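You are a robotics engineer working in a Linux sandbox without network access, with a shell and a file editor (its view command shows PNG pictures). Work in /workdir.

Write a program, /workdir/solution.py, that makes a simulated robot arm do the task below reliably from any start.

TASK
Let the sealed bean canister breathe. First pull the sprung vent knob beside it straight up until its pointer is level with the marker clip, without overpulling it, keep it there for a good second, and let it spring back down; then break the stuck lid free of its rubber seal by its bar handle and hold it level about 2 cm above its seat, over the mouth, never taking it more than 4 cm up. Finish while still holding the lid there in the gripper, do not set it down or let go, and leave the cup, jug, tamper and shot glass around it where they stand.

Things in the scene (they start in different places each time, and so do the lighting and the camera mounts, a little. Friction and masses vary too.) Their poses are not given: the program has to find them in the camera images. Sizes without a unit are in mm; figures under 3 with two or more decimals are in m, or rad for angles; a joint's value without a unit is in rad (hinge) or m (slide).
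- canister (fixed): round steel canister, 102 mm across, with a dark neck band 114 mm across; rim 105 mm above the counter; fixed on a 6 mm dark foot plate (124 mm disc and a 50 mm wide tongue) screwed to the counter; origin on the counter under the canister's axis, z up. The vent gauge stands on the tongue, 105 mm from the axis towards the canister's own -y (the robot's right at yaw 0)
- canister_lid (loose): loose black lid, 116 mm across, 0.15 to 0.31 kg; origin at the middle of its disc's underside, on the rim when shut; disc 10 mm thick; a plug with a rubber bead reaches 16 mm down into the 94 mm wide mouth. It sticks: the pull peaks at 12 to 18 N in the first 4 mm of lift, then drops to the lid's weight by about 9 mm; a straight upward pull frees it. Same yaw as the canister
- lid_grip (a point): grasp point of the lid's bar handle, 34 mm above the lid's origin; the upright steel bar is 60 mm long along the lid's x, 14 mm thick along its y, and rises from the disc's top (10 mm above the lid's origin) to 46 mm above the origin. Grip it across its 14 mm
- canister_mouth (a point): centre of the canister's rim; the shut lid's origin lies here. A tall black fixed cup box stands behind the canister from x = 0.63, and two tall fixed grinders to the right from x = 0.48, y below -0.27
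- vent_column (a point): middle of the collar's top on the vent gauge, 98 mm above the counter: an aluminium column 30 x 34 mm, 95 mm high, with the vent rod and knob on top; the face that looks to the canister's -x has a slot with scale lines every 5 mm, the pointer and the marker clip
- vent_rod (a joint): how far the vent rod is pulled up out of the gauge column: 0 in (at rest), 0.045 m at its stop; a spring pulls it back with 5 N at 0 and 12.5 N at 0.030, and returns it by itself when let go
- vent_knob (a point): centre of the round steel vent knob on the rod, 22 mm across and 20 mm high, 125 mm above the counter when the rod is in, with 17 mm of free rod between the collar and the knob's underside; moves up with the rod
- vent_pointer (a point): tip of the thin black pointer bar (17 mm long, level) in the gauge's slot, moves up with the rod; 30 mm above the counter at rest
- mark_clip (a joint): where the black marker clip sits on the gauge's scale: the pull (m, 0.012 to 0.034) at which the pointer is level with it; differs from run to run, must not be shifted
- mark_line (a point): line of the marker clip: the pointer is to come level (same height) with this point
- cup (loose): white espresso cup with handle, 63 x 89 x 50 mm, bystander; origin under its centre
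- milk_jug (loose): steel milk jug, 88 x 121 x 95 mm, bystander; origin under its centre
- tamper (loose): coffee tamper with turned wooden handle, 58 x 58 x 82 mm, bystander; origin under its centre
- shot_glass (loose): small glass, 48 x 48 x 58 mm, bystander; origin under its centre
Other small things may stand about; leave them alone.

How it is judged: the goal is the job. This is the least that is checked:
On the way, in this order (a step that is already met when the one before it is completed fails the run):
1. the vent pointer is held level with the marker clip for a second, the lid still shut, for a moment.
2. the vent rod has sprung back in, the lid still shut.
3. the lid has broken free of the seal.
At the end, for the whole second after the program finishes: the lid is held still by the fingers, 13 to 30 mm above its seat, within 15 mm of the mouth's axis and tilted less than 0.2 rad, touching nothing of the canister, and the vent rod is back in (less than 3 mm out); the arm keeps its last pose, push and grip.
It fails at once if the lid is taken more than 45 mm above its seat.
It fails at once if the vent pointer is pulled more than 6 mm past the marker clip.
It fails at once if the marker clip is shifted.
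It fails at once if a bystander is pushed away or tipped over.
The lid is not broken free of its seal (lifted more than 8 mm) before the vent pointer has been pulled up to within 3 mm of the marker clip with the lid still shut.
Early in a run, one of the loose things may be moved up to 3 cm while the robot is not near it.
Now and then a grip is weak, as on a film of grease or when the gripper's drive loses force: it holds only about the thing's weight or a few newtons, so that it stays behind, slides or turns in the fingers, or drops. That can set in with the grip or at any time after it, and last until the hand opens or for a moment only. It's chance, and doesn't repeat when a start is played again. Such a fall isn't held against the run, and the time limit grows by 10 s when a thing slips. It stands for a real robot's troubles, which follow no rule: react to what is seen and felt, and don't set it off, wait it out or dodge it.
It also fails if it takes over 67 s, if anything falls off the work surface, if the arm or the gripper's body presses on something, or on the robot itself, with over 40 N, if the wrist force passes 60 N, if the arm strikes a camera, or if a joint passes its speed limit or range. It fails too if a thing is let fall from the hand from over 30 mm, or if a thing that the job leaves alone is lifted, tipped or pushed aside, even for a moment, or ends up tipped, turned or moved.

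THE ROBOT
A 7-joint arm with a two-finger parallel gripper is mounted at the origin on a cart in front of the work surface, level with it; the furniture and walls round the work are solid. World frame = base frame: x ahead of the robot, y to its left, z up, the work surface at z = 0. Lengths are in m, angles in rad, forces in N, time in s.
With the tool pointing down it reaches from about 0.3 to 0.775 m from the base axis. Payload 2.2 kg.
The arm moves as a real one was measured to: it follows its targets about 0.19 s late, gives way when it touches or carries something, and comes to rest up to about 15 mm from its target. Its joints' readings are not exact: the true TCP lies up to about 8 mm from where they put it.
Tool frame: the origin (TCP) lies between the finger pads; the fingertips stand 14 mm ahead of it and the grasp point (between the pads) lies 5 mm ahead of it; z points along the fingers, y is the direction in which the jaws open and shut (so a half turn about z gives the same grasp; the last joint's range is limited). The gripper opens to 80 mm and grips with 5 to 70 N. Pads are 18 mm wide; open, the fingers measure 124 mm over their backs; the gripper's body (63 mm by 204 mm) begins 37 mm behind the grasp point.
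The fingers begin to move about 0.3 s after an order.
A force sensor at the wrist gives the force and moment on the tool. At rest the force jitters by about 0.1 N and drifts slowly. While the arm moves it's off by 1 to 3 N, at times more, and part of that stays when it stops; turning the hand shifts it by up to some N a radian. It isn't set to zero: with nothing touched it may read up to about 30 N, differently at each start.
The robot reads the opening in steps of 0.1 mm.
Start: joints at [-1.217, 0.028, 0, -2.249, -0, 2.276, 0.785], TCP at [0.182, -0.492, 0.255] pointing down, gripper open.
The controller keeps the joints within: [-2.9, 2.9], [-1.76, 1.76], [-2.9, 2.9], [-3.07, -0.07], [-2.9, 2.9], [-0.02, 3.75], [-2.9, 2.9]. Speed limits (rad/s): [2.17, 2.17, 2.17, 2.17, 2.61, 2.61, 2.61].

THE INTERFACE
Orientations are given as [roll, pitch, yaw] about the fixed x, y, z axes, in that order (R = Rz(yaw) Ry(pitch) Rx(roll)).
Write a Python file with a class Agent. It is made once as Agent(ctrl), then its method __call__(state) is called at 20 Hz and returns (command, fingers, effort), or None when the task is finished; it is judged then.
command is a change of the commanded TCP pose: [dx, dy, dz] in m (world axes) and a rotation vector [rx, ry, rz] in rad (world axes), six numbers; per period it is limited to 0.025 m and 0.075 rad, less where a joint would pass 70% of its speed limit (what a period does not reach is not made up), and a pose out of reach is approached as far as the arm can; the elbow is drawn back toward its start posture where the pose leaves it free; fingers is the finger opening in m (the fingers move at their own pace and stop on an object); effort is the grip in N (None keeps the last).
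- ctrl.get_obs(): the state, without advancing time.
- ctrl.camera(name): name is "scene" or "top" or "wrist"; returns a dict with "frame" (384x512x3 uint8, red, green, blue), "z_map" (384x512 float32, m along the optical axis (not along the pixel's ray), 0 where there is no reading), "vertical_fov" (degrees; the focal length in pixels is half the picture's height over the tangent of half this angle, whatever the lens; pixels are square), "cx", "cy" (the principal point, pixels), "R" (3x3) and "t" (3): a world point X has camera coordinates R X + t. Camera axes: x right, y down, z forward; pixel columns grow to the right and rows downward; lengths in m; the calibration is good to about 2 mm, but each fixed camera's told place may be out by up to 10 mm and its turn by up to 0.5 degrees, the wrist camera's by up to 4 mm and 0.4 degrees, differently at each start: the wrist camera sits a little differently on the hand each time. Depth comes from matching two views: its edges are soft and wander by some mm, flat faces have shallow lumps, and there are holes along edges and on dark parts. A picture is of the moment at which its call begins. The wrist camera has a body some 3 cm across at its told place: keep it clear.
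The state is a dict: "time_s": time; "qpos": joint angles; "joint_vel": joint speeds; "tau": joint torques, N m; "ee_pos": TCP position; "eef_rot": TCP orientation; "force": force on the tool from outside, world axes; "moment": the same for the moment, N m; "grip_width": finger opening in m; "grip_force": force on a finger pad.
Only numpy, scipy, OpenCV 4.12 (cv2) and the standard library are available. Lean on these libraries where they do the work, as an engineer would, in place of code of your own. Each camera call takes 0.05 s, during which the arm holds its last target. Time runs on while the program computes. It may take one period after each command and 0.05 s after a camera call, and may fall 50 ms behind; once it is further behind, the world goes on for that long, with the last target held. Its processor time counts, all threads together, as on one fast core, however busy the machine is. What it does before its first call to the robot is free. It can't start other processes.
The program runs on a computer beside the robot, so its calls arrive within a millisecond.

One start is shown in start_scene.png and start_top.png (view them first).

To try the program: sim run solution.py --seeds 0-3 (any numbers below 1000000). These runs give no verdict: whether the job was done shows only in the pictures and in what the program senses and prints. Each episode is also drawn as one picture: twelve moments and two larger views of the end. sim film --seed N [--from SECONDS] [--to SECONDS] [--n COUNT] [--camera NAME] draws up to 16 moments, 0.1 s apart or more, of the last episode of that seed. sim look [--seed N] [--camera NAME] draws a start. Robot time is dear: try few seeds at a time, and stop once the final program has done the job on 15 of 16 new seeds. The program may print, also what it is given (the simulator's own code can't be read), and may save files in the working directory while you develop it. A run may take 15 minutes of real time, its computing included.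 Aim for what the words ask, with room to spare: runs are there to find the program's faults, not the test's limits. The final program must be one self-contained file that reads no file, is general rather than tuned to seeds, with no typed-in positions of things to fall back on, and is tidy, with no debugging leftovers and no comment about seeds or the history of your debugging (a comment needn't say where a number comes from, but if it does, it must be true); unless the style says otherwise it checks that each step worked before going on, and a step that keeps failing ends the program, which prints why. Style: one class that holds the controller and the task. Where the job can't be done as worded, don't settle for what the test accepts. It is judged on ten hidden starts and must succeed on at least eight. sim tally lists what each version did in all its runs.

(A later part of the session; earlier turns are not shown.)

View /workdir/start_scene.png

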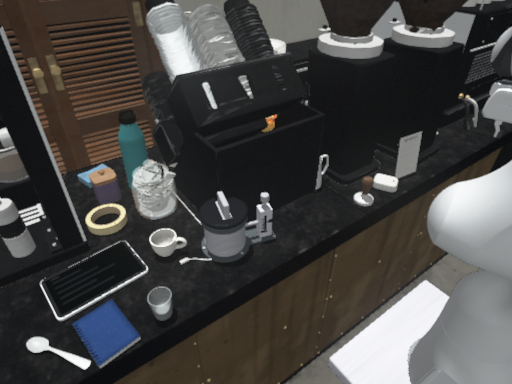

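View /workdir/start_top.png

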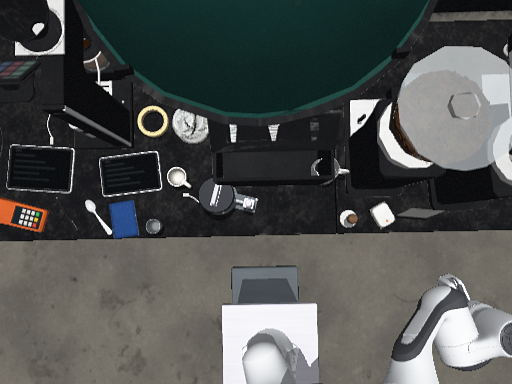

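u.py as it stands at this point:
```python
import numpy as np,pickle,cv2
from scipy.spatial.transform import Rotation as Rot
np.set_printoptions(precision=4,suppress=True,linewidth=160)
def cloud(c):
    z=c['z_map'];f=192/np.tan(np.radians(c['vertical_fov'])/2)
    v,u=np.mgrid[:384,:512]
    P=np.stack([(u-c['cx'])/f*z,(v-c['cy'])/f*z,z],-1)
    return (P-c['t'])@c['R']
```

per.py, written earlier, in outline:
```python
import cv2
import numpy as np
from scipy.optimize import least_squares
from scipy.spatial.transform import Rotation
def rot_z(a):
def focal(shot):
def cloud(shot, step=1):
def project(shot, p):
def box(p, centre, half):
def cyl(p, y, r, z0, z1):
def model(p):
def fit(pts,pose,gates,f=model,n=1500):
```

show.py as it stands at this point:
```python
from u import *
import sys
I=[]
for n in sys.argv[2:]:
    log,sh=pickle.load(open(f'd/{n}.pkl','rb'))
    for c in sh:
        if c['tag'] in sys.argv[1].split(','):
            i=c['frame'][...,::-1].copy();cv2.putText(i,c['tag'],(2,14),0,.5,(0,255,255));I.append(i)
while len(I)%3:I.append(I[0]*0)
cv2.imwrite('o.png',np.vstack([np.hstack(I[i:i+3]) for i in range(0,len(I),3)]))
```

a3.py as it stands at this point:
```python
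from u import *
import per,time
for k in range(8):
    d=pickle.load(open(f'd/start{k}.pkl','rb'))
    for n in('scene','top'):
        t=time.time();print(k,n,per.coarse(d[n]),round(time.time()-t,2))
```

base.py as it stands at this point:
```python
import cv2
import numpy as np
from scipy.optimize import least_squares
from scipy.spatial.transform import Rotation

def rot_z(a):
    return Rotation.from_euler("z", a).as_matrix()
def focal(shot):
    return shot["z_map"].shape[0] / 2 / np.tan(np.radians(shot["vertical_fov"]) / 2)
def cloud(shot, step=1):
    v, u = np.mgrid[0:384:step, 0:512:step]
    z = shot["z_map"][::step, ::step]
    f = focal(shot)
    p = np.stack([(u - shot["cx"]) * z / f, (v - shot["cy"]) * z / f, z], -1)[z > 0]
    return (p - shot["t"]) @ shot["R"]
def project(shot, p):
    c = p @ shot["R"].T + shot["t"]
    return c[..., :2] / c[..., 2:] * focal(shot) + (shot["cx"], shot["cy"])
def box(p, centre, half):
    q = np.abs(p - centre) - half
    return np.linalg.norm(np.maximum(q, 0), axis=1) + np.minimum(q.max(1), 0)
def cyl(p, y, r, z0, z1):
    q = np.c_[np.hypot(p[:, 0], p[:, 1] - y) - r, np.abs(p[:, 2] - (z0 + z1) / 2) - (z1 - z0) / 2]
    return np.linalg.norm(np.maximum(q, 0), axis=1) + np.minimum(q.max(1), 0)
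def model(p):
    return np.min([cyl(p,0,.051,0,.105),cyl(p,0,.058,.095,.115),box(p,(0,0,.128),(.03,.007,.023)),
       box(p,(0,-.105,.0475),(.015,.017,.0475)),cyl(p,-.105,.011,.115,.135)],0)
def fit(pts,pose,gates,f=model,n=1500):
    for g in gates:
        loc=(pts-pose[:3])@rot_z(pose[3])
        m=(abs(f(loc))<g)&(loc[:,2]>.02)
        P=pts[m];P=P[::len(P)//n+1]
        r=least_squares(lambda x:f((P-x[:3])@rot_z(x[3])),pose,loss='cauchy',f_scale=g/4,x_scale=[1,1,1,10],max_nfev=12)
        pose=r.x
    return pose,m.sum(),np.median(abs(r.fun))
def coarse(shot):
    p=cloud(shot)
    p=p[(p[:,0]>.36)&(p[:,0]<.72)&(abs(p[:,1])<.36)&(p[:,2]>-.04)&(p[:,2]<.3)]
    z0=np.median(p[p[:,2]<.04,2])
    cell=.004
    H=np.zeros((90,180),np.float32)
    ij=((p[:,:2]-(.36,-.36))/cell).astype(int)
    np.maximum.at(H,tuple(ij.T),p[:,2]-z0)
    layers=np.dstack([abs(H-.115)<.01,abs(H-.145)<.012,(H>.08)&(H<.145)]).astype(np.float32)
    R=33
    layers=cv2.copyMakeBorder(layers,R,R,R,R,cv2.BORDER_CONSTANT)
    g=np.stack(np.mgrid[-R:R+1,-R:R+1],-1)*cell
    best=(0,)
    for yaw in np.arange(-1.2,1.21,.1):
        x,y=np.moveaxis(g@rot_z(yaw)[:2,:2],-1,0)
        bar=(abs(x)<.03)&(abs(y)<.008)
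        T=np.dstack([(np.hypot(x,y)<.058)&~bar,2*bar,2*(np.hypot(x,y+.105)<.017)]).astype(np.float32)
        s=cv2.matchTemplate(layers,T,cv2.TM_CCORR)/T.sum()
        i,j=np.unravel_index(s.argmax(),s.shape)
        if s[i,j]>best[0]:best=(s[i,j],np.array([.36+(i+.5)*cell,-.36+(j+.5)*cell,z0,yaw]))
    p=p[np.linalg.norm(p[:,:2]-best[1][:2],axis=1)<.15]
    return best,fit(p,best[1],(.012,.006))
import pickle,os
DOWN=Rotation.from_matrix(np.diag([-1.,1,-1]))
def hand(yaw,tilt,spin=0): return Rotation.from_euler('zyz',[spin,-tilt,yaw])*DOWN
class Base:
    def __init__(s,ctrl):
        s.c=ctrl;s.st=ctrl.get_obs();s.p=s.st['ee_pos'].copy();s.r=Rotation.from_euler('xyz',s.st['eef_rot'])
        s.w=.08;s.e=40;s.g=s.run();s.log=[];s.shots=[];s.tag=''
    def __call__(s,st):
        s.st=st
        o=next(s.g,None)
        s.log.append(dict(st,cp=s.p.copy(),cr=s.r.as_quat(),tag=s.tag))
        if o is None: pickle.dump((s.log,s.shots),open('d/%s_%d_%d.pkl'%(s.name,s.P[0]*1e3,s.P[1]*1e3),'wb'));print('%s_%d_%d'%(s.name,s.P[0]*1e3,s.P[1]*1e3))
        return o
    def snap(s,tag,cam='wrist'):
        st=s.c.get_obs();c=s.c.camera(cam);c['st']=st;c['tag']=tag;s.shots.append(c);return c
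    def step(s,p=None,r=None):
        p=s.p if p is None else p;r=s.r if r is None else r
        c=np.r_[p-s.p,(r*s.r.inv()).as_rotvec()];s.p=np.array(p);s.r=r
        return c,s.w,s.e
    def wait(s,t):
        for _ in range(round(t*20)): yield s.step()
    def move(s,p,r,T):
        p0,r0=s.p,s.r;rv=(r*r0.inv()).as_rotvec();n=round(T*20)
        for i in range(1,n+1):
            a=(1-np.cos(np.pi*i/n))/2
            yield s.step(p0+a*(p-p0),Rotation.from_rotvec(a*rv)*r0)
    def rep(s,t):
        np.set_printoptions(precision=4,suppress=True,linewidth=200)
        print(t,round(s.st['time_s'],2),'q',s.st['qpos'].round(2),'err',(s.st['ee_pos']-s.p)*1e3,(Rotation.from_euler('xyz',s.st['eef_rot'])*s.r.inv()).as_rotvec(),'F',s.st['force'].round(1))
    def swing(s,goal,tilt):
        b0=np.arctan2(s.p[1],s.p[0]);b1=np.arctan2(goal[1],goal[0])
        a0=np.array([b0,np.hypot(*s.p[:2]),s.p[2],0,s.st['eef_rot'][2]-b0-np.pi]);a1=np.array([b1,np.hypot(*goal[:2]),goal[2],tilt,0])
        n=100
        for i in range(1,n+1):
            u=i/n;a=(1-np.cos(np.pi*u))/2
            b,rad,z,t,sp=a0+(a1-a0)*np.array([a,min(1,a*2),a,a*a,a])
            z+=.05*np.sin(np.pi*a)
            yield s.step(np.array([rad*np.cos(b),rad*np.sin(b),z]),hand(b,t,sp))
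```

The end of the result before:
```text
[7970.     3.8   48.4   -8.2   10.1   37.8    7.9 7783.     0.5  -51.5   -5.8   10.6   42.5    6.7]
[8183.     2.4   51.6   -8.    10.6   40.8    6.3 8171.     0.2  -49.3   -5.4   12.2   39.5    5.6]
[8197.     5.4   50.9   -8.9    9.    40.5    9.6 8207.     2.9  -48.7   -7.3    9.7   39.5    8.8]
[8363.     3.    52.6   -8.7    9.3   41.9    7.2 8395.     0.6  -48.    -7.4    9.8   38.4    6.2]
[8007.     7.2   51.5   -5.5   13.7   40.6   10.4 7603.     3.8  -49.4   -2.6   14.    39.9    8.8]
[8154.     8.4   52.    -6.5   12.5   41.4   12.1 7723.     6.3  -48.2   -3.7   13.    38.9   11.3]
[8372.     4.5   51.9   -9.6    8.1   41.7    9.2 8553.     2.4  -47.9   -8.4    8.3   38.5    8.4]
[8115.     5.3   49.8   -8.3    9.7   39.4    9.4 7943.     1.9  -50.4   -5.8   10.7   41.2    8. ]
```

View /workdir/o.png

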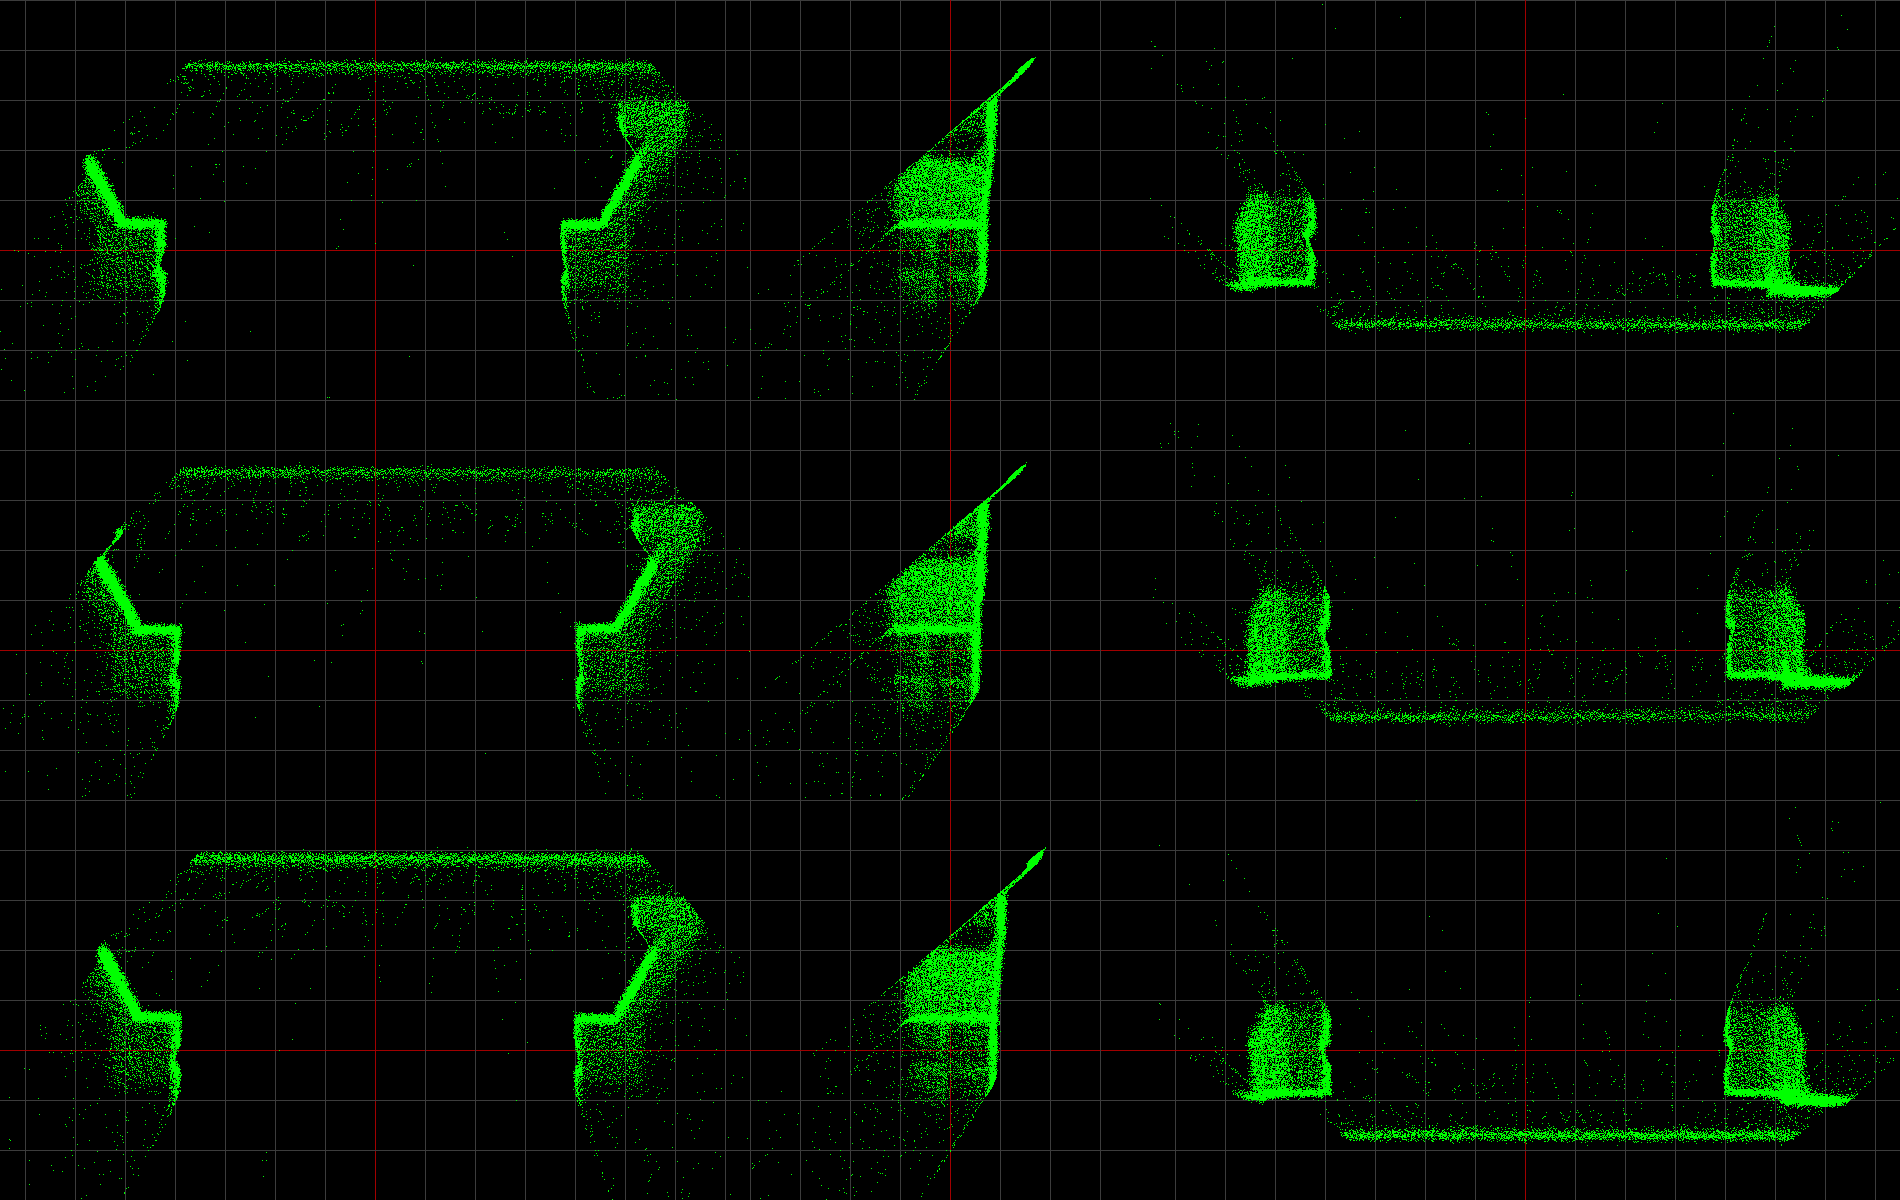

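```bash
cd /workdir; cat >> per.py <<'E'
def mode(v):
    h,e=np.histogram(v,np.arange(v.min()-.001,v.max()+.001,.0002))
    c=e[np.convolve(h,np.ones(5),'same').argmax()]
    return np.median(v[abs(v-c)<.001])
def mount(shot,st):
    p=Rotation.from_euler('xyz',st['eef_rot']).inv().apply(cloud(shot)-st['ee_pos'])
    half=st['grip_width']/2
    o=[]
    for s in(1,-1):
        q=p[(abs(p[:,0])<.016)&(abs(p[:,1]*s-half-.002)<.008)&(abs(p[:,2]-.002)<.012)]
        o.append([mode(q[:,0])-.009,mode(q[:,1])-s*half,mode(q[:,2])+.004])
    return np.mean(o,0),o
E
python3 -c "
from u import *
import per
for k in range(8):
    d=pickle.load(open(f'd/start{k}.pkl','rb'));a,b=per.mount(d['wrist'],d['st']);print(a*1e3,np.ravel(b)*1e3)
"
python3 - <<'E'
b=open('/workdir/base.py').read();p=open('/workdir/per.py').read()
open('/workdir/tail.py','w').write(b[b.index('import pickle,os'):])
E
cat per.py tail.py > e2.py; cat >> e2.py <<'E'
class Agent(Base):
    name='e2'
    def look(s,tag):
        c=s.snap(tag);c['t']=c['t']+c['R']@Rotation.from_euler('xyz',c['st']['eef_rot']).apply(s.off);return c
    def refit(s,tag):
        p=cloud(s.look(tag),3);p=p[(np.linalg.norm(p[:,:2]-s.Q[:2],axis=1)<.15)&(p[:,0]<.54)]
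        s.Q,m,r=fit(p,s.Q,(.015,.008,.004),n=800);print(tag,s.Q,m,r)
    def go(s,g,r,T):
        p=g-r.apply([0,0,.005])
        yield from s.move(p,r,T)
        for i in range(2):
            yield from s.wait(.4);s.rep('  go')
            yield from s.move(s.p+(p-s.st['ee_pos']),r,.2)
        yield from s.wait(.4);print('  final',(s.st['ee_pos']-p)*1e3)
    def step(s,p=None,r=None):
        return Base.step(s,p,r)
    def __call__(s,st):
        if not hasattr(s,'f0'):s.f0=st['force']
        if np.linalg.norm(st['force']-s.f0)>27:
            s.st=st;s.rep('ABORT');s.g=iter(())
        return Base.__call__(s,st)
    def run(s):
        s.off=mount(s.c.camera('wrist'),s.st)[0]
        s.P=P=coarse(s.c.camera('scene'))[1][0];P[2]=0;print(P,s.off);s.Q=P
        K=lambda v:s.Q[:3]+rot_z(s.Q[3])@v
        k=K((0,-.105,.125))
        goal=k+(-.02,0,.08);goal[0]=np.clip(goal[0],.42,.47)
        yield from s.swing(goal,.3)
        yield from s.wait(.5);s.rep('swing');s.refit('a')
        k=K((0,-.105,.128));r=hand(np.arctan2(k[1],k[0]),.3)
        s.w=.044
        yield from s.go(k+(0,0,.035),r,1);s.refit('b')
        k=K((0,-.105,.128))
        yield from s.go(k,r,1);s.refit('c')
        s.tag='close';s.w=0;s.e=50
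        yield from s.wait(1.2);s.rep('closed');print(s.st['grip_width']);s.look('g');z0=s.st['ee_pos'][2]
        s.tag='pull'
        for i in range(14):
            yield from s.move(s.p+(0,0,.003),r,.2)
            yield from s.wait(.4);s.rep('pull %.1f'%((s.st['ee_pos'][2]-z0)*1e3));s.look('p%d'%i)
            if s.st['ee_pos'][2]-z0>.011:break
        s.tag='down'
        yield from s.move(s.p-(0,0,.003*(i+1)),r,1)
        s.w=.044
        yield from s.wait(1)
        s.tag='over'
        yield from s.move(s.p+(-.01,0,.07),r,1)
        g=K((0,0,.139));b=np.arctan2(g[1],g[0]);r=hand(min(s.Q[3],b+.48),0)
        yield from s.go(g+(0,0,.045),r,2);s.refit('l0')
        g=K((0,0,.139))
        yield from s.go(g,r,1.2);s.refit('l1')
        s.tag='close2';s.w=0;s.e=60
        yield from s.wait(1.2);s.rep('closed');print(s.st['grip_width']);s.look('l2');z0=s.st['ee_pos'][2]
        s.tag='lift'
        for i in range(100):
            yield s.step(s.p+(0,0,.0005))
            if s.st['ee_pos'][2]-z0>.012:break
        yield from s.wait(1.5);s.rep('lift %.1f'%((s.st['ee_pos'][2]-z0)*1e3));s.look('l3');s.snap('ls','scene')
E
sim run e2.py --seeds 41,11 2>&1 | tail -100
```

```text
[-2.4898 -2.5303 -1.1723] [-2.3264 -2.3248 -1.1071 -2.6533 -2.7358 -1.2374]
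[-3.9648  0.5584 -0.1874] [-4.0725  0.7498 -0.3032 -3.8572  0.3669 -0.0715]
[-0.5145  0.4244 -2.3727] [-0.5235  0.4446 -2.182  -0.5056  0.4041 -2.5633]
[-3.0856  1.6632 -1.812 ] [-3.0481  1.8486 -1.4977 -3.1231  1.4777 -2.1263]
[-0.4839  0.1716  2.7612] [-0.2342  0.4249  2.8613 -0.7337 -0.0817  2.6611]
[1.7286 1.0986 1.2775] [1.5845 1.3094 1.2958 1.8727 0.8879 1.2591]
[-0.9083  1.4537 -3.5102] [-0.8346  1.6317 -3.3445 -0.9819  1.2757 -3.6759]
[-1.1058 -1.0637 -1.1836] [-0.94   -0.7235 -1.2421 -1.2716 -1.4038 -1.1251]
seed 41: ran (39.0 s, 0.55 s of it while the program computed)
  peaks (forces smoothed over 0.04 s; joint_speed as a share of its limit): {'wrist_N': 20.12, 'joint_speed': 0.39}
  printed:
    [0.51430423 0.12931282 0.         0.29640024] [ 0.00142936 -0.0001192  -0.00320418]
    swing 6.08 q [-0.07 -0.1   0.14 -2.66  0.04  2.85 -2.37] err [0.8597 0.6546 1.2442] [ 0.0026  0.014  -0.0144] F [-3.4  3.2  9.6]
    a [0.5231 0.1296 0.0022 0.295 ] 2691 0.0004447947707164959
      go 7.53 q [-0.03  0.18  0.08 -2.42 -0.02  2.89 -2.35] err [-4.351  -0.234  -0.3783] [0.0064 0.0141 0.0044] F [-3.6  2.9  9.6]
      go 8.12 q [-0.02  0.19  0.07 -2.41 -0.02  2.89 -2.35] err [-4.5368 -0.2009  0.9215] [0.0048 0.0082 0.0051] F [-3.8  3.1  9.6]
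      final [-0.223  -0.1082 -0.1927]
    b [0.5229 0.1306 0.0015 0.2974] 4011 0.00041161242324883746
      go 10.18 q [ 0.02  0.27  0.03 -2.41 -0.02  2.97 -2.35] err [-1.654  -0.2167  0.3479] [0.0026 0.0141 0.0071] F [-3.6  2.9  9.5]
      go 10.78 q [ 0.02  0.27  0.03 -2.41 -0.02  2.97 -2.35] err [-3.3054 -0.3308  0.686 ] [0.0015 0.014  0.0077] F [-3.6  3.   9.6]
      final [-1.4703 -0.1131  0.4748]
    c [0.5225 0.131  0.0015 0.2981] 4696 0.0003997381681164064
    closed 12.62 q [ 0.03  0.27  0.02 -2.41 -0.02  2.97 -2.35] err [-4.7827 -0.3692  1.1461] [-0.0004  0.0136  0.0085] F [-3.9  2.9  9.8]
    0.020735
    pull 0.0 13.28 q [ 0.03  0.27  0.02 -2.41 -0.02  2.97 -2.35] err [-4.7457 -0.3658 -1.828 ] [-0.0008  0.0135  0.0086] F [-4.5  3.   9.5]
    pull 0.0 13.93 q [ 0.03  0.27  0.02 -2.41 -0.02  2.97 -2.35] err [-4.7127 -0.3598 -4.8055] [-0.0011  0.0134  0.0087] F [-5.2  2.9  9.5]
    pull 0.1 14.57 q [ 0.03  0.27  0.02 -2.41 -0.02  2.97 -2.35] err [-4.6745 -0.3592 -7.7771] [-0.0014  0.0133  0.0088] F [-5.8  2.8  9.3]
    pull 0.1 15.22 q [ 0.03  0.27  0.02 -2.41 -0.02  2.97 -2.35] err [ -4.6496  -0.3522 -10.7238] [-0.0016  0.0132  0.0089] F [-5.5  2.9  7.8]
    pull 0.2 15.88 q [ 0.03  0.27  0.02 -2.41 -0.02  2.97 -2.35] err [ -4.6276  -0.3484 -13.6671] [-0.0018  0.0131  0.009 ] F [-5.   2.9  6.2]
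    pull 0.2 16.52 q [ 0.03  0.27  0.02 -2.41 -0.02  2.97 -2.35] err [ -4.6071  -0.348  -16.6161] [-0.0019  0.013   0.009 ] F [-4.6  3.   4.6]
    pull 0.8 17.18 q [ 0.03  0.27  0.02 -2.41 -0.02  2.97 -2.35] err [ -4.5175  -0.3454 -19.0392] [-0.0021  0.0127  0.0091] F [-6.2  2.9  3.7]
    pull 3.2 17.82 q [ 0.03  0.27  0.02 -2.41 -0.02  2.96 -2.35] err [ -4.5174  -0.371  -19.6387] [-0.0024  0.0135  0.0091] F [-6.   3.2  3.1]
    pull 5.3 18.48 q [ 0.04  0.26  0.02 -2.41 -0.02  2.96 -2.35] err [ -4.5176  -0.3866 -20.5044] [-0.0027  0.0142  0.0092] F [-5.6  3.2  2.6]
    pull 7.5 19.12 q [ 0.04  0.26  0.02 -2.41 -0.02  2.95 -2.35] err [ -4.5184  -0.413  -21.3331] [-0.003   0.0148  0.0092] F [-5.4  3.2  1.9]
    pull 9.7 19.77 q [ 0.04  0.25  0.02 -2.41 -0.02  2.94 -2.35] err [ -4.5198  -0.4328 -22.161 ] [-0.0033  0.0154  0.0092] F [-5.   3.2  1.5]
    pull 11.9 20.43 q [ 0.04  0.24  0.02 -2.41 -0.02  2.94 -2.35] err [ -4.5226  -0.4495 -22.9853] [-0.0035  0.0158  0.0092] F [-4.3  3.2  1.1]
      go 25.88 q [ 0.17  0.16  0.07 -2.27 -0.02  2.45 -2.38] err [-1.5975 -0.4859 -0.8221] [ 0.0057 -0.0179 -0.0148] F [-4.1  3.   9.2]
      go 26.48 q [ 0.18  0.17  0.07 -2.26 -0.02  2.45 -2.38] err [-1.7877  0.0253 -0.5914] [ 0.0049 -0.0182 -0.0132] F [-4.2  3.   9.2]
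      final [-0.0005 -0.2936 -0.1151]
    l0 [0.5219 0.1277 0.0017 0.2918] 3279 0.0005472916464377359
      go 28.73 q [ 0.2   0.26  0.04 -2.26 -0.02  2.51 -2.39] err [-1.7014 -0.2132  1.1376] [-0.0042  0.0136 -0.0119] F [-4.2  3.1  9.4]
      go 29.32 q [ 0.21  0.26  0.03 -2.26 -0.02  2.51 -2.39] err [-3.1487 -0.6944  1.9687] [-0.005   0.0126 -0.0115] F [-4.2  3.3  9.1]
      final [-1.3839 -0.3766 -0.2688]
    l1 [0.5213 0.1277 0.0016 0.2997] 5443 0.0005034732673308978
    closed 31.25 q [ 0.22  0.26  0.03 -2.26 -0.02  2.51 -2.39] err [-4.4805 -0.0575  1.7411] [-0.0061  0.0114 -0.0088] F [-5.4  3.5 11.1]
    0.01363
    lift 40.2 37.6 q [ 0.22  0.19  0.02 -2.24 -0.02  2.44 -2.39] err [ 2.9369  0.2173 -6.0973] [-0.0044 -0.0125 -0.0084] F [-4.   3.   7.4]
    e2_514_129
seed 11: ran (38.02 s, 0.62 s of it while the program computed)
  peaks (forces smoothed over 0.04 s; joint_speed as a share of its limit): {'wrist_N': 17.97, 'joint_speed': 0.39}
  printed:
    [ 0.47995196  0.11586838  0.         -0.26234334] [-0.00416011  0.00092693  0.00068029]
    swing 6.12 q [-0.02 -0.2   0.06 -2.78  0.03  2.86 -2.36] err [0.924  0.7995 1.1103] [ 0.0042  0.014  -0.0165] F [-11.9   8.8  -7.3]
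    a [ 0.4903  0.1155  0.0024 -0.2804] 3108 0.00046342108728088856
      go 7.57 q [-0.01 -0.03  0.05 -2.72  0.02  2.98 -2.36] err [-3.9945  0.5152 -0.4079] [ 0.0072  0.0129 -0.0123] F [-12.1   8.9  -7.3]
      go 8.17 q [-0.01 -0.03  0.04 -2.71  0.02  2.98 -2.36] err [-3.985   0.6824  0.3822] [ 0.0078  0.0087 -0.0134] F [-11.9   8.9  -7.4]
      final [-0.1933  0.0701 -0.1282]
    b [ 0.4903  0.116   0.0023 -0.2806] 5041 0.0004412805644949738
      go 10.22 q [ 0.01  0.08  0.03 -2.71  0.01  3.08 -2.36] err [-1.5319  0.0828 -0.0851] [ 0.0047  0.0134 -0.0049] F [-12.    9.   -7.3]
      go 10.82 q [ 0.01  0.08  0.02 -2.71  0.01  3.08 -2.36] err [-3.0443  0.086  -0.1586] [ 0.0046  0.0133 -0.005 ] F [-12.1   9.   -7.3]
      final [-0.7751  0.0138  0.4367]
    c [ 0.49    0.1164  0.002  -0.2785] 5444 0.00043147606991606954
    closed 12.67 q [ 0.01  0.08  0.02 -2.71  0.01  3.08 -2.36] err [-3.8099 -0.0284  0.2787] [ 0.0044  0.0118 -0.0052] F [-12.2   8.8  -7.4]
    0.020735
    pull 0.0 13.32 q [ 0.01  0.08  0.02 -2.71  0.01  3.08 -2.36] err [-3.7834 -0.0278 -2.7026] [ 0.0043  0.0118 -0.0052] F [-12.6   8.8  -7.5]
    pull 0.0 13.97 q [ 0.01  0.08  0.02 -2.71  0.01  3.08 -2.36] err [-3.7517 -0.0214 -5.6784] [ 0.0043  0.0117 -0.0052] F [-13.1   8.9  -7.8]
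    pull 0.1 14.62 q [ 0.01  0.08  0.02 -2.71  0.01  3.08 -2.36] err [-3.719  -0.0219 -8.6578] [ 0.0043  0.0117 -0.0052] F [-13.7   8.7  -8. ]
    pull 0.1 15.27 q [ 0.02  0.08  0.02 -2.71  0.01  3.08 -2.36] err [ -3.6953  -0.02   -11.6031] [ 0.0042  0.0115 -0.0052] F [-13.2   8.9  -9.9]
    pull 0.2 15.92 q [ 0.02  0.08  0.02 -2.71  0.01  3.08 -2.36] err [ -3.6699  -0.0192 -14.5455] [ 0.0042  0.0114 -0.0052] F [-12.6   8.8 -11.9]
    pull 0.9 16.57 q [ 0.02  0.08  0.02 -2.71  0.01  3.08 -2.36] err [ -3.6264  -0.0257 -16.8677] [ 0.0042  0.0115 -0.0051] F [-12.8   8.8 -13.2]
    pull 3.3 17.22 q [ 0.02  0.07  0.02 -2.71  0.01  3.07 -2.36] err [ -3.626   -0.0566 -17.4407] [ 0.0041  0.0126 -0.0051] F [-12.7   8.6 -13.8]
    pull 5.5 17.87 q [ 0.02  0.07  0.02 -2.71  0.01  3.06 -2.36] err [ -3.6223  -0.0839 -18.1924] [ 0.004   0.0135 -0.0051] F [-12.1   8.7 -14.5]
    pull 7.8 18.52 q [ 0.02  0.06  0.02 -2.71  0.01  3.06 -2.36] err [ -3.6223  -0.1085 -18.921 ] [ 0.0039  0.0143 -0.0052] F [-11.8   8.7 -15. ]
    pull 10.1 19.17 q [ 0.02  0.05  0.02 -2.71  0.01  3.05 -2.36] err [ -3.627   -0.1376 -19.6542] [ 0.0039  0.0151 -0.0052] F [-11.7   8.8 -15.5]
    pull 12.3 19.82 q [ 0.02  0.04  0.02 -2.71  0.01  3.04 -2.36] err [ -3.6245  -0.1717 -20.4294] [ 0.0038  0.0161 -0.0052] F [-11.4   8.6 -16.2]
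      go 25.27 q [ 0.13  0.08  0.1  -2.39 -0.03  2.49 -1.84] err [-0.5375 -2.2189 -1.0747] [-0.0042 -0.0215  0.0169] F [-10.4   9.1  -6.6]
      go 25.87 q [ 0.15  0.08  0.09 -2.39 -0.03  2.48 -1.84] err [-0.5467 -2.0821 -0.9162] [-0.0041 -0.0216  0.0166] F [-10.4   9.5  -6.4]
      final [ 0.0473 -0.1743  0.1107]
    l0 [ 0.4897  0.1136  0.0019 -0.2873] 4216 0.0005020182202932835
      go 28.12 q [ 0.18  0.18  0.04 -2.39 -0.02  2.55 -1.84] err [-1.3081 -1.5198  1.1013] [-0.008   0.0112  0.0067] F [-10.3   9.7  -6.4]
      go 28.72 q [ 0.19  0.18  0.04 -2.39 -0.02  2.55 -1.84] err [-2.6558 -1.9154  1.9169] [-0.0086  0.0101  0.0092] F [-10.4   9.8  -6.5]
      final [-1.2262 -0.4626 -0.2507]
    l1 [ 0.489   0.1146  0.0017 -0.2794] 6074 0.0005118355173943188
    closed 30.57 q [ 0.2   0.18  0.03 -2.39 -0.02  2.56 -1.84] err [-3.6256 -0.6826  1.6794] [-0.0085  0.008   0.0107] F [-10.5  10.4  -6.1]
    0.01363
    lift 36.2 36.52 q [ 0.21  0.11  0.02 -2.37 -0.02  2.49 -1.84] err [ 3.4392 -0.6304 -6.155 ] [-0.0058 -0.0137  0.0053] F [-10.3   9.7  -8.4]
    e2_479_115
seed 11 drawn, picture: /workdir/pics/film_12_11.png
seed 41 drawn, picture: /workdir/pics/film_12_41.png
2 run
```

```bash
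cd /workdir; cat > a6.py <<'E'
from u import *
for n in('e2_514_129','e2_479_115'):
    log,sh=pickle.load(open(f'd/{n}.pkl','rb'))
    L=[l for l in log if l['tag']=='lift'];a=L[0]
    print(n)
    for i,l in enumerate(L):
        if i<len(L)-55 and i%6 or i>len(L)-15:continue
        print('%.2f cmd %.1f'%(l['time_s'],(l['cp'][2]-a['ee_pos'][2])*1e3),((l['ee_pos']-a['ee_pos'])*1e3).round(1),(l['force']-a['force']).round(1),(Rot.from_euler('xyz',l['eef_rot'])*Rot.from_euler('xyz',a['eef_rot']).inv()).as_rotvec().round(3),l['grip_width'],round(l['grip_force'],1))
    L=[l for l in log if l['tag']=='close2'];print([(round(l['grip_width']*1e3,1),round(l['grip_force'])) for l in L])
E
python3 a6.py; python3 show.py b,g,p11,p10,l0,l2,l3 e2_514_129 e2_479_115
```

View /workdir/o.png

```text
e2_514_129
31.25 cmd -1.2 [0. 0. 0.] [0. 0. 0.] [0. 0. 0.] 0.01363 59.9
31.60 cmd 1.8 [0. 0. 0.] [-0.2  0.  -0.1] [-0. -0.  0.] 0.01363 59.9
31.90 cmd 4.8 [0.1 0.  0.1] [-0.8 -0.2 -0.6] [-0. -0.  0.] 0.01363 59.9
32.20 cmd 7.8 [0.1 0.  0.1] [-1.1 -0.3 -1.3] [-0. -0.  0.] 0.01363 59.9
32.50 cmd 10.8 [ 0.3 -0.   0.2] [-0.7 -0.4 -3.1] [-0.    -0.001  0.   ] 0.01363 59.9
32.80 cmd 13.8 [ 0.4 -0.1  0.3] [-0.3 -0.4 -4.5] [-0.001 -0.001  0.   ] 0.01363 59.9
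33.10 cmd 16.8 [ 0.5 -0.1  0.5] [-0.4 -0.3 -5.6] [-0.001 -0.001  0.001] 0.01363 59.9
33.40 cmd 19.8 [ 0.6 -0.2  0.7] [-0.6 -0.4 -6.9] [-0.001 -0.002  0.001] 0.01363 59.9
33.70 cmd 22.8 [ 0.5 -0.2  0.8] [-0.2 -0.2 -8.7] [-0.001 -0.001  0.001] 0.01363 59.9
34.00 cmd 25.8 [ 0.4 -0.2  1. ] [  0.6  -0.1 -10.4] [-0.001 -0.001  0.001] 0.01363 59.9
34.30 cmd 28.8 [ 0.3 -0.2  1.2] [  1.    0.1 -12.6] [-0.001  0.     0.001] 0.01363 59.9
34.60 cmd 31.8 [ 0.3 -0.2  1.3] [  1.4  -0.  -14.4] [-0.002  0.001  0.001] 0.01363 59.9
34.90 cmd 34.8 [ 0.3 -0.2  1.5] [  2.4   0.3 -17.2] [-0.002  0.002  0.001] 0.01363 59.9
34.95 cmd 35.3 [ 0.3 -0.2  1.5] [  2.6   0.3 -17.5] [-0.002  0.002  0.001] 0.01363 59.9
35.00 cmd 35.8 [ 0.3 -0.2  1.5] [  2.8   0.4 -18. ] [-0.002  0.003  0.001] 0.01363 59.9
35.05 cmd 36.3 [ 0.3 -0.2  1.5] [  2.3   0.3 -17.6] [-0.002  0.003  0.001] 0.01363 59.9
35.10 cmd 36.8 [ 0.2 -0.3  1.6] [  2.    0.3 -17.7] [-0.002  0.003  0.001] 0.01363 59.9
35.15 cmd 37.3 [ 0.2 -0.3  1.6] [  2.7   0.3 -18.6] [-0.003  0.004  0.002] 0.01363 59.9
35.20 cmd 37.8 [ 0.2 -0.3  1.6] [  2.8   0.2 -18.9] [-0.003  0.004  0.002] 0.01363 59.9
35.25 cmd 38.3 [ 0.2 -0.3  1.7] [  2.9   0.2 -19.2] [-0.003  0.004  0.002] 0.01363 59.9
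35.30 cmd 38.8 [ 0.2 -0.3  1.7] [  2.9   0.3 -19.8] [-0.003  0.004  0.002] 0.01363 59.9
35.35 cmd 39.3 [ 0.2 -0.3  1.7] [  3.    0.4 -20.2] [-0.003  0.005  0.002] 0.01363 59.9
35.40 cmd 39.8 [ 0.2 -0.3  1.7] [  3.2   0.3 -20.6] [-0.003  0.005  0.002] 0.01363 59.9
35.45 cmd 40.3 [ 0.2 -0.3  1.8] [  3.3   0.4 -20.9] [-0.003  0.005  0.002] 0.01363 59.9
35.50 cmd 40.8 [ 0.2 -0.3  1.8] [  3.5   0.5 -21.3] [-0.003  0.005  0.002] 0.01363 59.9
35.55 cmd 41.3 [ 0.2 -0.3  1.8] [  3.6   0.6 -21.9] [-0.003  0.005  0.002] 0.01363 59.9
35.60 cmd 41.8 [ 0.2 -0.3  1.8] [  3.9   0.5 -22.4] [-0.003  0.005  0.002] 0.01363 59.9
35.65 cmd 42.3 [ 0.2 -0.3  1.9] [  2.8   0.3 -20.7] [-0.003  0.006  0.002] 0.01363 59.9
35.70 cmd 42.8 [ 0.2 -0.3  2. ] [  3.3   0.5 -21.4] [-0.003  0.007  0.002] 0.01363 59.9
35.75 cmd 43.3 [ 0.2 -0.3  2.1] [  2.3   0.6 -20. ] [-0.004  0.007  0.002] 0.01363 59.9
35.80 cmd 43.8 [ 0.2 -0.2  2.3] [  2.6   0.2 -20.8] [-0.004  0.008  0.002] 0.01363 59.9
35.85 cmd 44.3 [ 0.2 -0.2  2.5] [  2.4   0.1 -20.1] [-0.004  0.009  0.002] 0.01363 59.9
35.90 cmd 44.8 [ 0.3 -0.3  2.9] [  1.8   0.5 -18.3] [-0.004  0.01   0.002] 0.01363 59.9
35.95 cmd 45.3 [ 0.4 -0.3  3.8] [  1.    0.1 -15.8] [-0.005  0.01   0.002] 0.01363 59.9
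36.00 cmd 45.8 [ 0.7 -0.2  5.7] [ -0.4  -0.7 -10.9] [-0.005  0.01   0.002] 0.01363 59.9
36.05 cmd 46.3 [ 1.1 -0.1  9.4] [-1.  -0.9 -5.9] [-0.005  0.009  0.002] 0.01363 59.9
36.10 cmd 46.3 [ 1.5 -0.2 14.7] [-1.4 -1.2 -6. ] [-0.005  0.008  0.002] 0.01363 59.9
36.15 cmd 46.3 [ 3.3 -0.  21.1] [ 0.4 -1.6 -4. ] [-0.003 -0.001  0.002] 0.01363 59.9
36.20 cmd 46.3 [ 5.3  0.2 27.4] [ 1.4 -0.4 -2.9] [-0.001 -0.01   0.001] 0.01363 59.9
36.25 cmd 46.3 [ 6.6  0.3 32.7] [ 0.9 -0.5 -2.7] [ 0.    -0.017  0.001] 0.01363 59.9
36.30 cmd 46.3 [ 7.2  0.3 36.5] [ 1.  -0.2 -3.4] [ 0.001 -0.021  0.001] 0.01363 59.9
36.35 cmd 46.3 [ 7.4  0.3 38.9] [ 0.7 -0.1 -3.1] [ 0.002 -0.023  0.001] 0.01363 59.9
36.40 cmd 46.3 [ 7.5  0.3 40. ] [ 1.1 -0.8 -2.8] [ 0.002 -0.024  0.   ] 0.01363 59.9
36.45 cmd 46.3 [ 7.6  0.3 40.2] [ 1.5 -0.6 -3.4] [ 0.002 -0.025  0.   ] 0.01363 59.9
36.50 cmd 46.3 [ 7.5  0.3 40.2] [ 1.3 -0.6 -3.5] [ 0.002 -0.024  0.   ] 0.01363 59.9
36.55 cmd 46.3 [ 7.4  0.3 40.2] [ 1.3 -0.5 -3.8] [ 0.002 -0.024  0.   ] 0.01363 59.9
36.60 cmd 46.3 [ 7.4  0.3 40.2] [ 1.3 -0.4 -3.8] [ 0.002 -0.024  0.   ] 0.01363 59.9
36.65 cmd 46.3 [ 7.4  0.3 40.2] [ 1.4 -0.5 -3.6] [ 0.002 -0.024  0.   ] 0.01363 59.9
36.70 cmd 46.3 [ 7.4  0.3 40.2] [ 1.2 -0.4 -3.7] [ 0.002 -0.024  0.   ] 0.01363 59.9
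36.75 cmd 46.3 [ 7.4  0.3 40.2] [ 1.4 -0.6 -3.7] [ 0.002 -0.024  0.   ] 0.01363 59.9
36.80 cmd 46.3 [ 7.4  0.3 40.2] [ 1.4 -0.5 -3.7] [ 0.002 -0.024  0.   ] 0.01363 59.9
36.85 cmd 46.3 [ 7.4  0.3 40.2] [ 1.4 -0.6 -3.7] [ 0.002 -0.024  0.   ] 0.01363 59.9
36.90 cmd 46.3 [ 7.4  0.3 40.2] [ 1.4 -0.6 -3.6] [ 0.002 -0.024  0.   ] 0.01363 59.9
[(43.9, 0), (43.9, 0), (43.9, 0), (43.9, 0), (43.9, 0), (43.9, 0), (43.9, 0), (41.8, 0), (37.8, 0), (33.2, 0), (28.3, 0), (23.3, 0), (18.3, 0), (13.8, 56), (13.6, 60), (13.6, 60), (13.6, 60), (13.6, 60), (13.6, 60), (13.6, 60), (13.6, 60), (13.6, 60), (13.6, 60), (13.6, 60)]
e2_479_115
30.57 cmd -1.2 [0. 0. 0.] [0. 0. 0.] [0. 0. 0.] 0.01363 59.9
30.92 cmd 1.8 [0. 0. 0.] [-0.3 -0.1 -0.1] [-0. -0.  0.] 0.01363 59.9
31.22 cmd 4.8 [ 0.2 -0.5  0.1] [ 0.1 -0.4 -1.8] [-0.    -0.    -0.001] 0.01363 59.9
31.52 cmd 7.8 [ 0.4 -0.6  0.2] [-0.3 -0.4 -2.5] [-0.    -0.001 -0.001] 0.01363 59.9
31.82 cmd 10.8 [ 0.5 -0.6  0.3] [-0.7 -0.6 -2.9] [-0.    -0.001 -0.002] 0.01363 59.9
32.12 cmd 13.8 [ 0.7 -0.5  0.4] [-1.1 -0.7 -3.2] [-0.    -0.001 -0.002] 0.01363 59.9
32.42 cmd 16.8 [ 0.7 -0.4  0.6] [-1.3 -0.8 -4.5] [ 0.    -0.002 -0.002] 0.01363 59.9
32.72 cmd 19.8 [ 0.8 -0.4  0.8] [-1.3 -0.7 -6. ] [ 0.    -0.002 -0.002] 0.01363 59.9
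33.02 cmd 22.8 [ 0.7 -0.4  1. ] [-0.4 -0.4 -7.9] [-0.    -0.001 -0.002] 0.01363 59.9
33.32 cmd 25.8 [ 0.6 -0.4  1.1] [ 0.1 -0.3 -9.9] [-0.    -0.    -0.002] 0.01363 59.9
33.62 cmd 28.8 [ 0.5 -0.4  1.3] [  0.8  -0.2 -12.2] [-0.001  0.001 -0.002] 0.01363 59.9
33.82 cmd 30.8 [ 0.5 -0.4  1.4] [  1.1  -0.  -13.8] [-0.001  0.002 -0.003] 0.01363 59.9
33.87 cmd 31.3 [ 0.5 -0.3  1.4] [  1.2  -0.1 -14.1] [-0.001  0.002 -0.003] 0.01363 59.9
33.92 cmd 31.8 [ 0.5 -0.4  1.4] [  1.4  -0.  -14.4] [-0.001  0.003 -0.003] 0.01363 59.9
33.97 cmd 32.3 [ 0.5 -0.4  1.4] [  1.4  -0.  -14.6] [-0.001  0.003 -0.003] 0.01363 59.9
34.02 cmd 32.8 [ 0.5 -0.4  1.5] [  1.5  -0.1 -15.1] [-0.001  0.003 -0.003] 0.01363 59.9
34.07 cmd 33.3 [ 0.5 -0.4  1.5] [  1.6  -0.1 -15.6] [-0.001  0.003 -0.003] 0.01363 59.9
34.12 cmd 33.8 [ 0.5 -0.4  1.5] [  1.7  -0.1 -15.9] [-0.001  0.003 -0.003] 0.01363 60.0
34.17 cmd 34.3 [ 0.5 -0.4  1.5] [  1.5  -0.  -15.8] [-0.001  0.004 -0.003] 0.01363 60.0
34.22 cmd 34.8 [ 0.5 -0.4  1.6] [  2.    0.2 -16.7] [-0.001  0.004 -0.003] 0.01363 60.0
34.27 cmd 35.3 [ 0.5 -0.3  1.6] [  2.1   0.1 -17.1] [-0.001  0.004 -0.003] 0.01363 60.0
34.32 cmd 35.8 [ 0.5 -0.3  1.7] [  2.3   0.3 -17.5] [-0.001  0.005 -0.003] 0.01363 60.0
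34.37 cmd 36.3 [ 0.5 -0.3  1.7] [  2.4   0.3 -18. ] [-0.001  0.005 -0.003] 0.01363 60.0
34.42 cmd 36.8 [ 0.5 -0.3  1.7] [  2.5   0.4 -18.5] [-0.001  0.005 -0.003] 0.01363 60.0
34.47 cmd 37.3 [ 0.5 -0.3  1.7] [  2.    0.3 -17.6] [-0.001  0.005 -0.003] 0.01363 60.0
34.52 cmd 37.8 [ 0.5 -0.3  1.8] [  2.2   0.3 -18.3] [-0.002  0.006 -0.003] 0.01363 60.0
34.57 cmd 38.3 [ 0.5 -0.3  1.9] [  2.1   0.6 -18.1] [-0.002  0.006 -0.003] 0.01363 60.0
34.62 cmd 38.8 [ 0.5 -0.4  2. ] [  1.8   0.  -17.8] [-0.002  0.007 -0.003] 0.01363 60.0
34.67 cmd 39.3 [ 0.5 -0.4  2.1] [  1.7   0.3 -18. ] [-0.002  0.008 -0.003] 0.01363 59.9
34.72 cmd 39.8 [ 0.5 -0.4  2.2] [  1.5   0.3 -17.6] [-0.002  0.009 -0.003] 0.01363 59.9
34.77 cmd 40.3 [ 0.5 -0.4  2.5] [  1.4   0.2 -17.1] [-0.003  0.009 -0.003] 0.01363 59.9
34.82 cmd 40.8 [ 0.5 -0.5  2.9] [  1.6   0.1 -16.2] [-0.003  0.01  -0.003] 0.01363 59.9
34.87 cmd 41.3 [ 0.6 -0.5  3.6] [  1.1  -0.  -14. ] [-0.003  0.011 -0.004] 0.01363 59.9
34.92 cmd 41.8 [ 0.9 -0.4  5.3] [  0.9  -0.7 -10.6] [-0.003  0.01  -0.004] 0.01363 59.9
34.97 cmd 42.3 [ 1.3 -0.4  8.5] [-1.8 -1.  -4.7] [-0.003  0.009 -0.004] 0.01363 59.9
35.02 cmd 42.3 [ 1.8 -0.2 13.2] [-1.9 -0.5 -3.9] [-0.003  0.007 -0.004] 0.01363 59.9
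35.07 cmd 42.3 [ 2.9  0.1 18.7] [ 0.1 -0.5 -1.4] [-0.002  0.001 -0.004] 0.01363 59.9
35.12 cmd 42.3 [ 4.7  0.3 24.4] [ 1.  -0.4 -1.2] [ 0.    -0.007 -0.004] 0.01363 59.9
35.17 cmd 42.3 [ 6.   0.4 29.1] [ 0.3 -0.3 -2.2] [ 0.001 -0.014 -0.004] 0.01363 59.9
35.22 cmd 42.3 [ 6.7  0.3 32.6] [ 0.3  0.3 -1.9] [ 0.002 -0.018 -0.005] 0.01363 59.9
35.27 cmd 42.3 [ 7.   0.2 34.8] [-0.  -0.2 -1.4] [ 0.003 -0.021 -0.005] 0.01363 59.9
35.32 cmd 42.3 [ 7.1  0.2 35.9] [ 0.2 -1.1 -1.9] [ 0.003 -0.022 -0.005] 0.01363 59.9
35.37 cmd 42.3 [ 7.2  0.2 36.2] [ 0.3 -0.8 -1.9] [ 0.003 -0.022 -0.005] 0.01363 59.9
35.42 cmd 42.3 [ 7.1  0.1 36.2] [ 0.  -0.8 -2.5] [ 0.003 -0.022 -0.005] 0.01363 59.9
35.47 cmd 42.3 [ 7.1  0.1 36.2] [ 0.1 -0.8 -2.4] [ 0.003 -0.022 -0.005] 0.01363 59.9
35.52 cmd 42.3 [ 7.1  0.1 36.2] [ 0.3 -0.8 -2.4] [ 0.003 -0.022 -0.005] 0.01363 59.9
35.57 cmd 42.3 [ 7.1  0.1 36.2] [ 0.2 -0.8 -2.3] [ 0.003 -0.022 -0.005] 0.01363 59.9
35.62 cmd 42.3 [ 7.   0.1 36.2] [ 0.1 -0.8 -2.3] [ 0.003 -0.022 -0.005] 0.01363 59.9
35.67 cmd 42.3 [ 7.1  0.1 36.2] [ 0.2 -0.7 -2.3] [ 0.003 -0.022 -0.005] 0.01363 59.9
35.72 cmd 42.3 [ 7.   0.1 36.2] [ 0.2 -0.7 -2.2] [ 0.003 -0.022 -0.005] 0.01363 59.9
35.77 cmd 42.3 [ 7.1  0.1 36.2] [ 0.2 -0.7 -2.3] [ 0.003 -0.022 -0.005] 0.01363 59.9
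35.82 cmd 42.3 [ 7.1  0.1 36.2] [ 0.2 -0.8 -2.2] [ 0.003 -0.022 -0.005] 0.01363 59.9
[(43.9, 0), (43.9, 0), (43.9, 0), (43.9, 0), (43.9, 0), (43.9, 0), (43.9, 0), (41.8, 0), (37.8, 0), (33.2, 0), (28.3, 0), (23.3, 0), (18.3, 0), (13.8, 55), (13.6, 60), (13.6, 60), (13.6, 60), (13.6, 60), (13.6, 60), (13.6, 60), (13.6, 60), (13.6, 60), (13.6, 60), (13.6, 60)]
```

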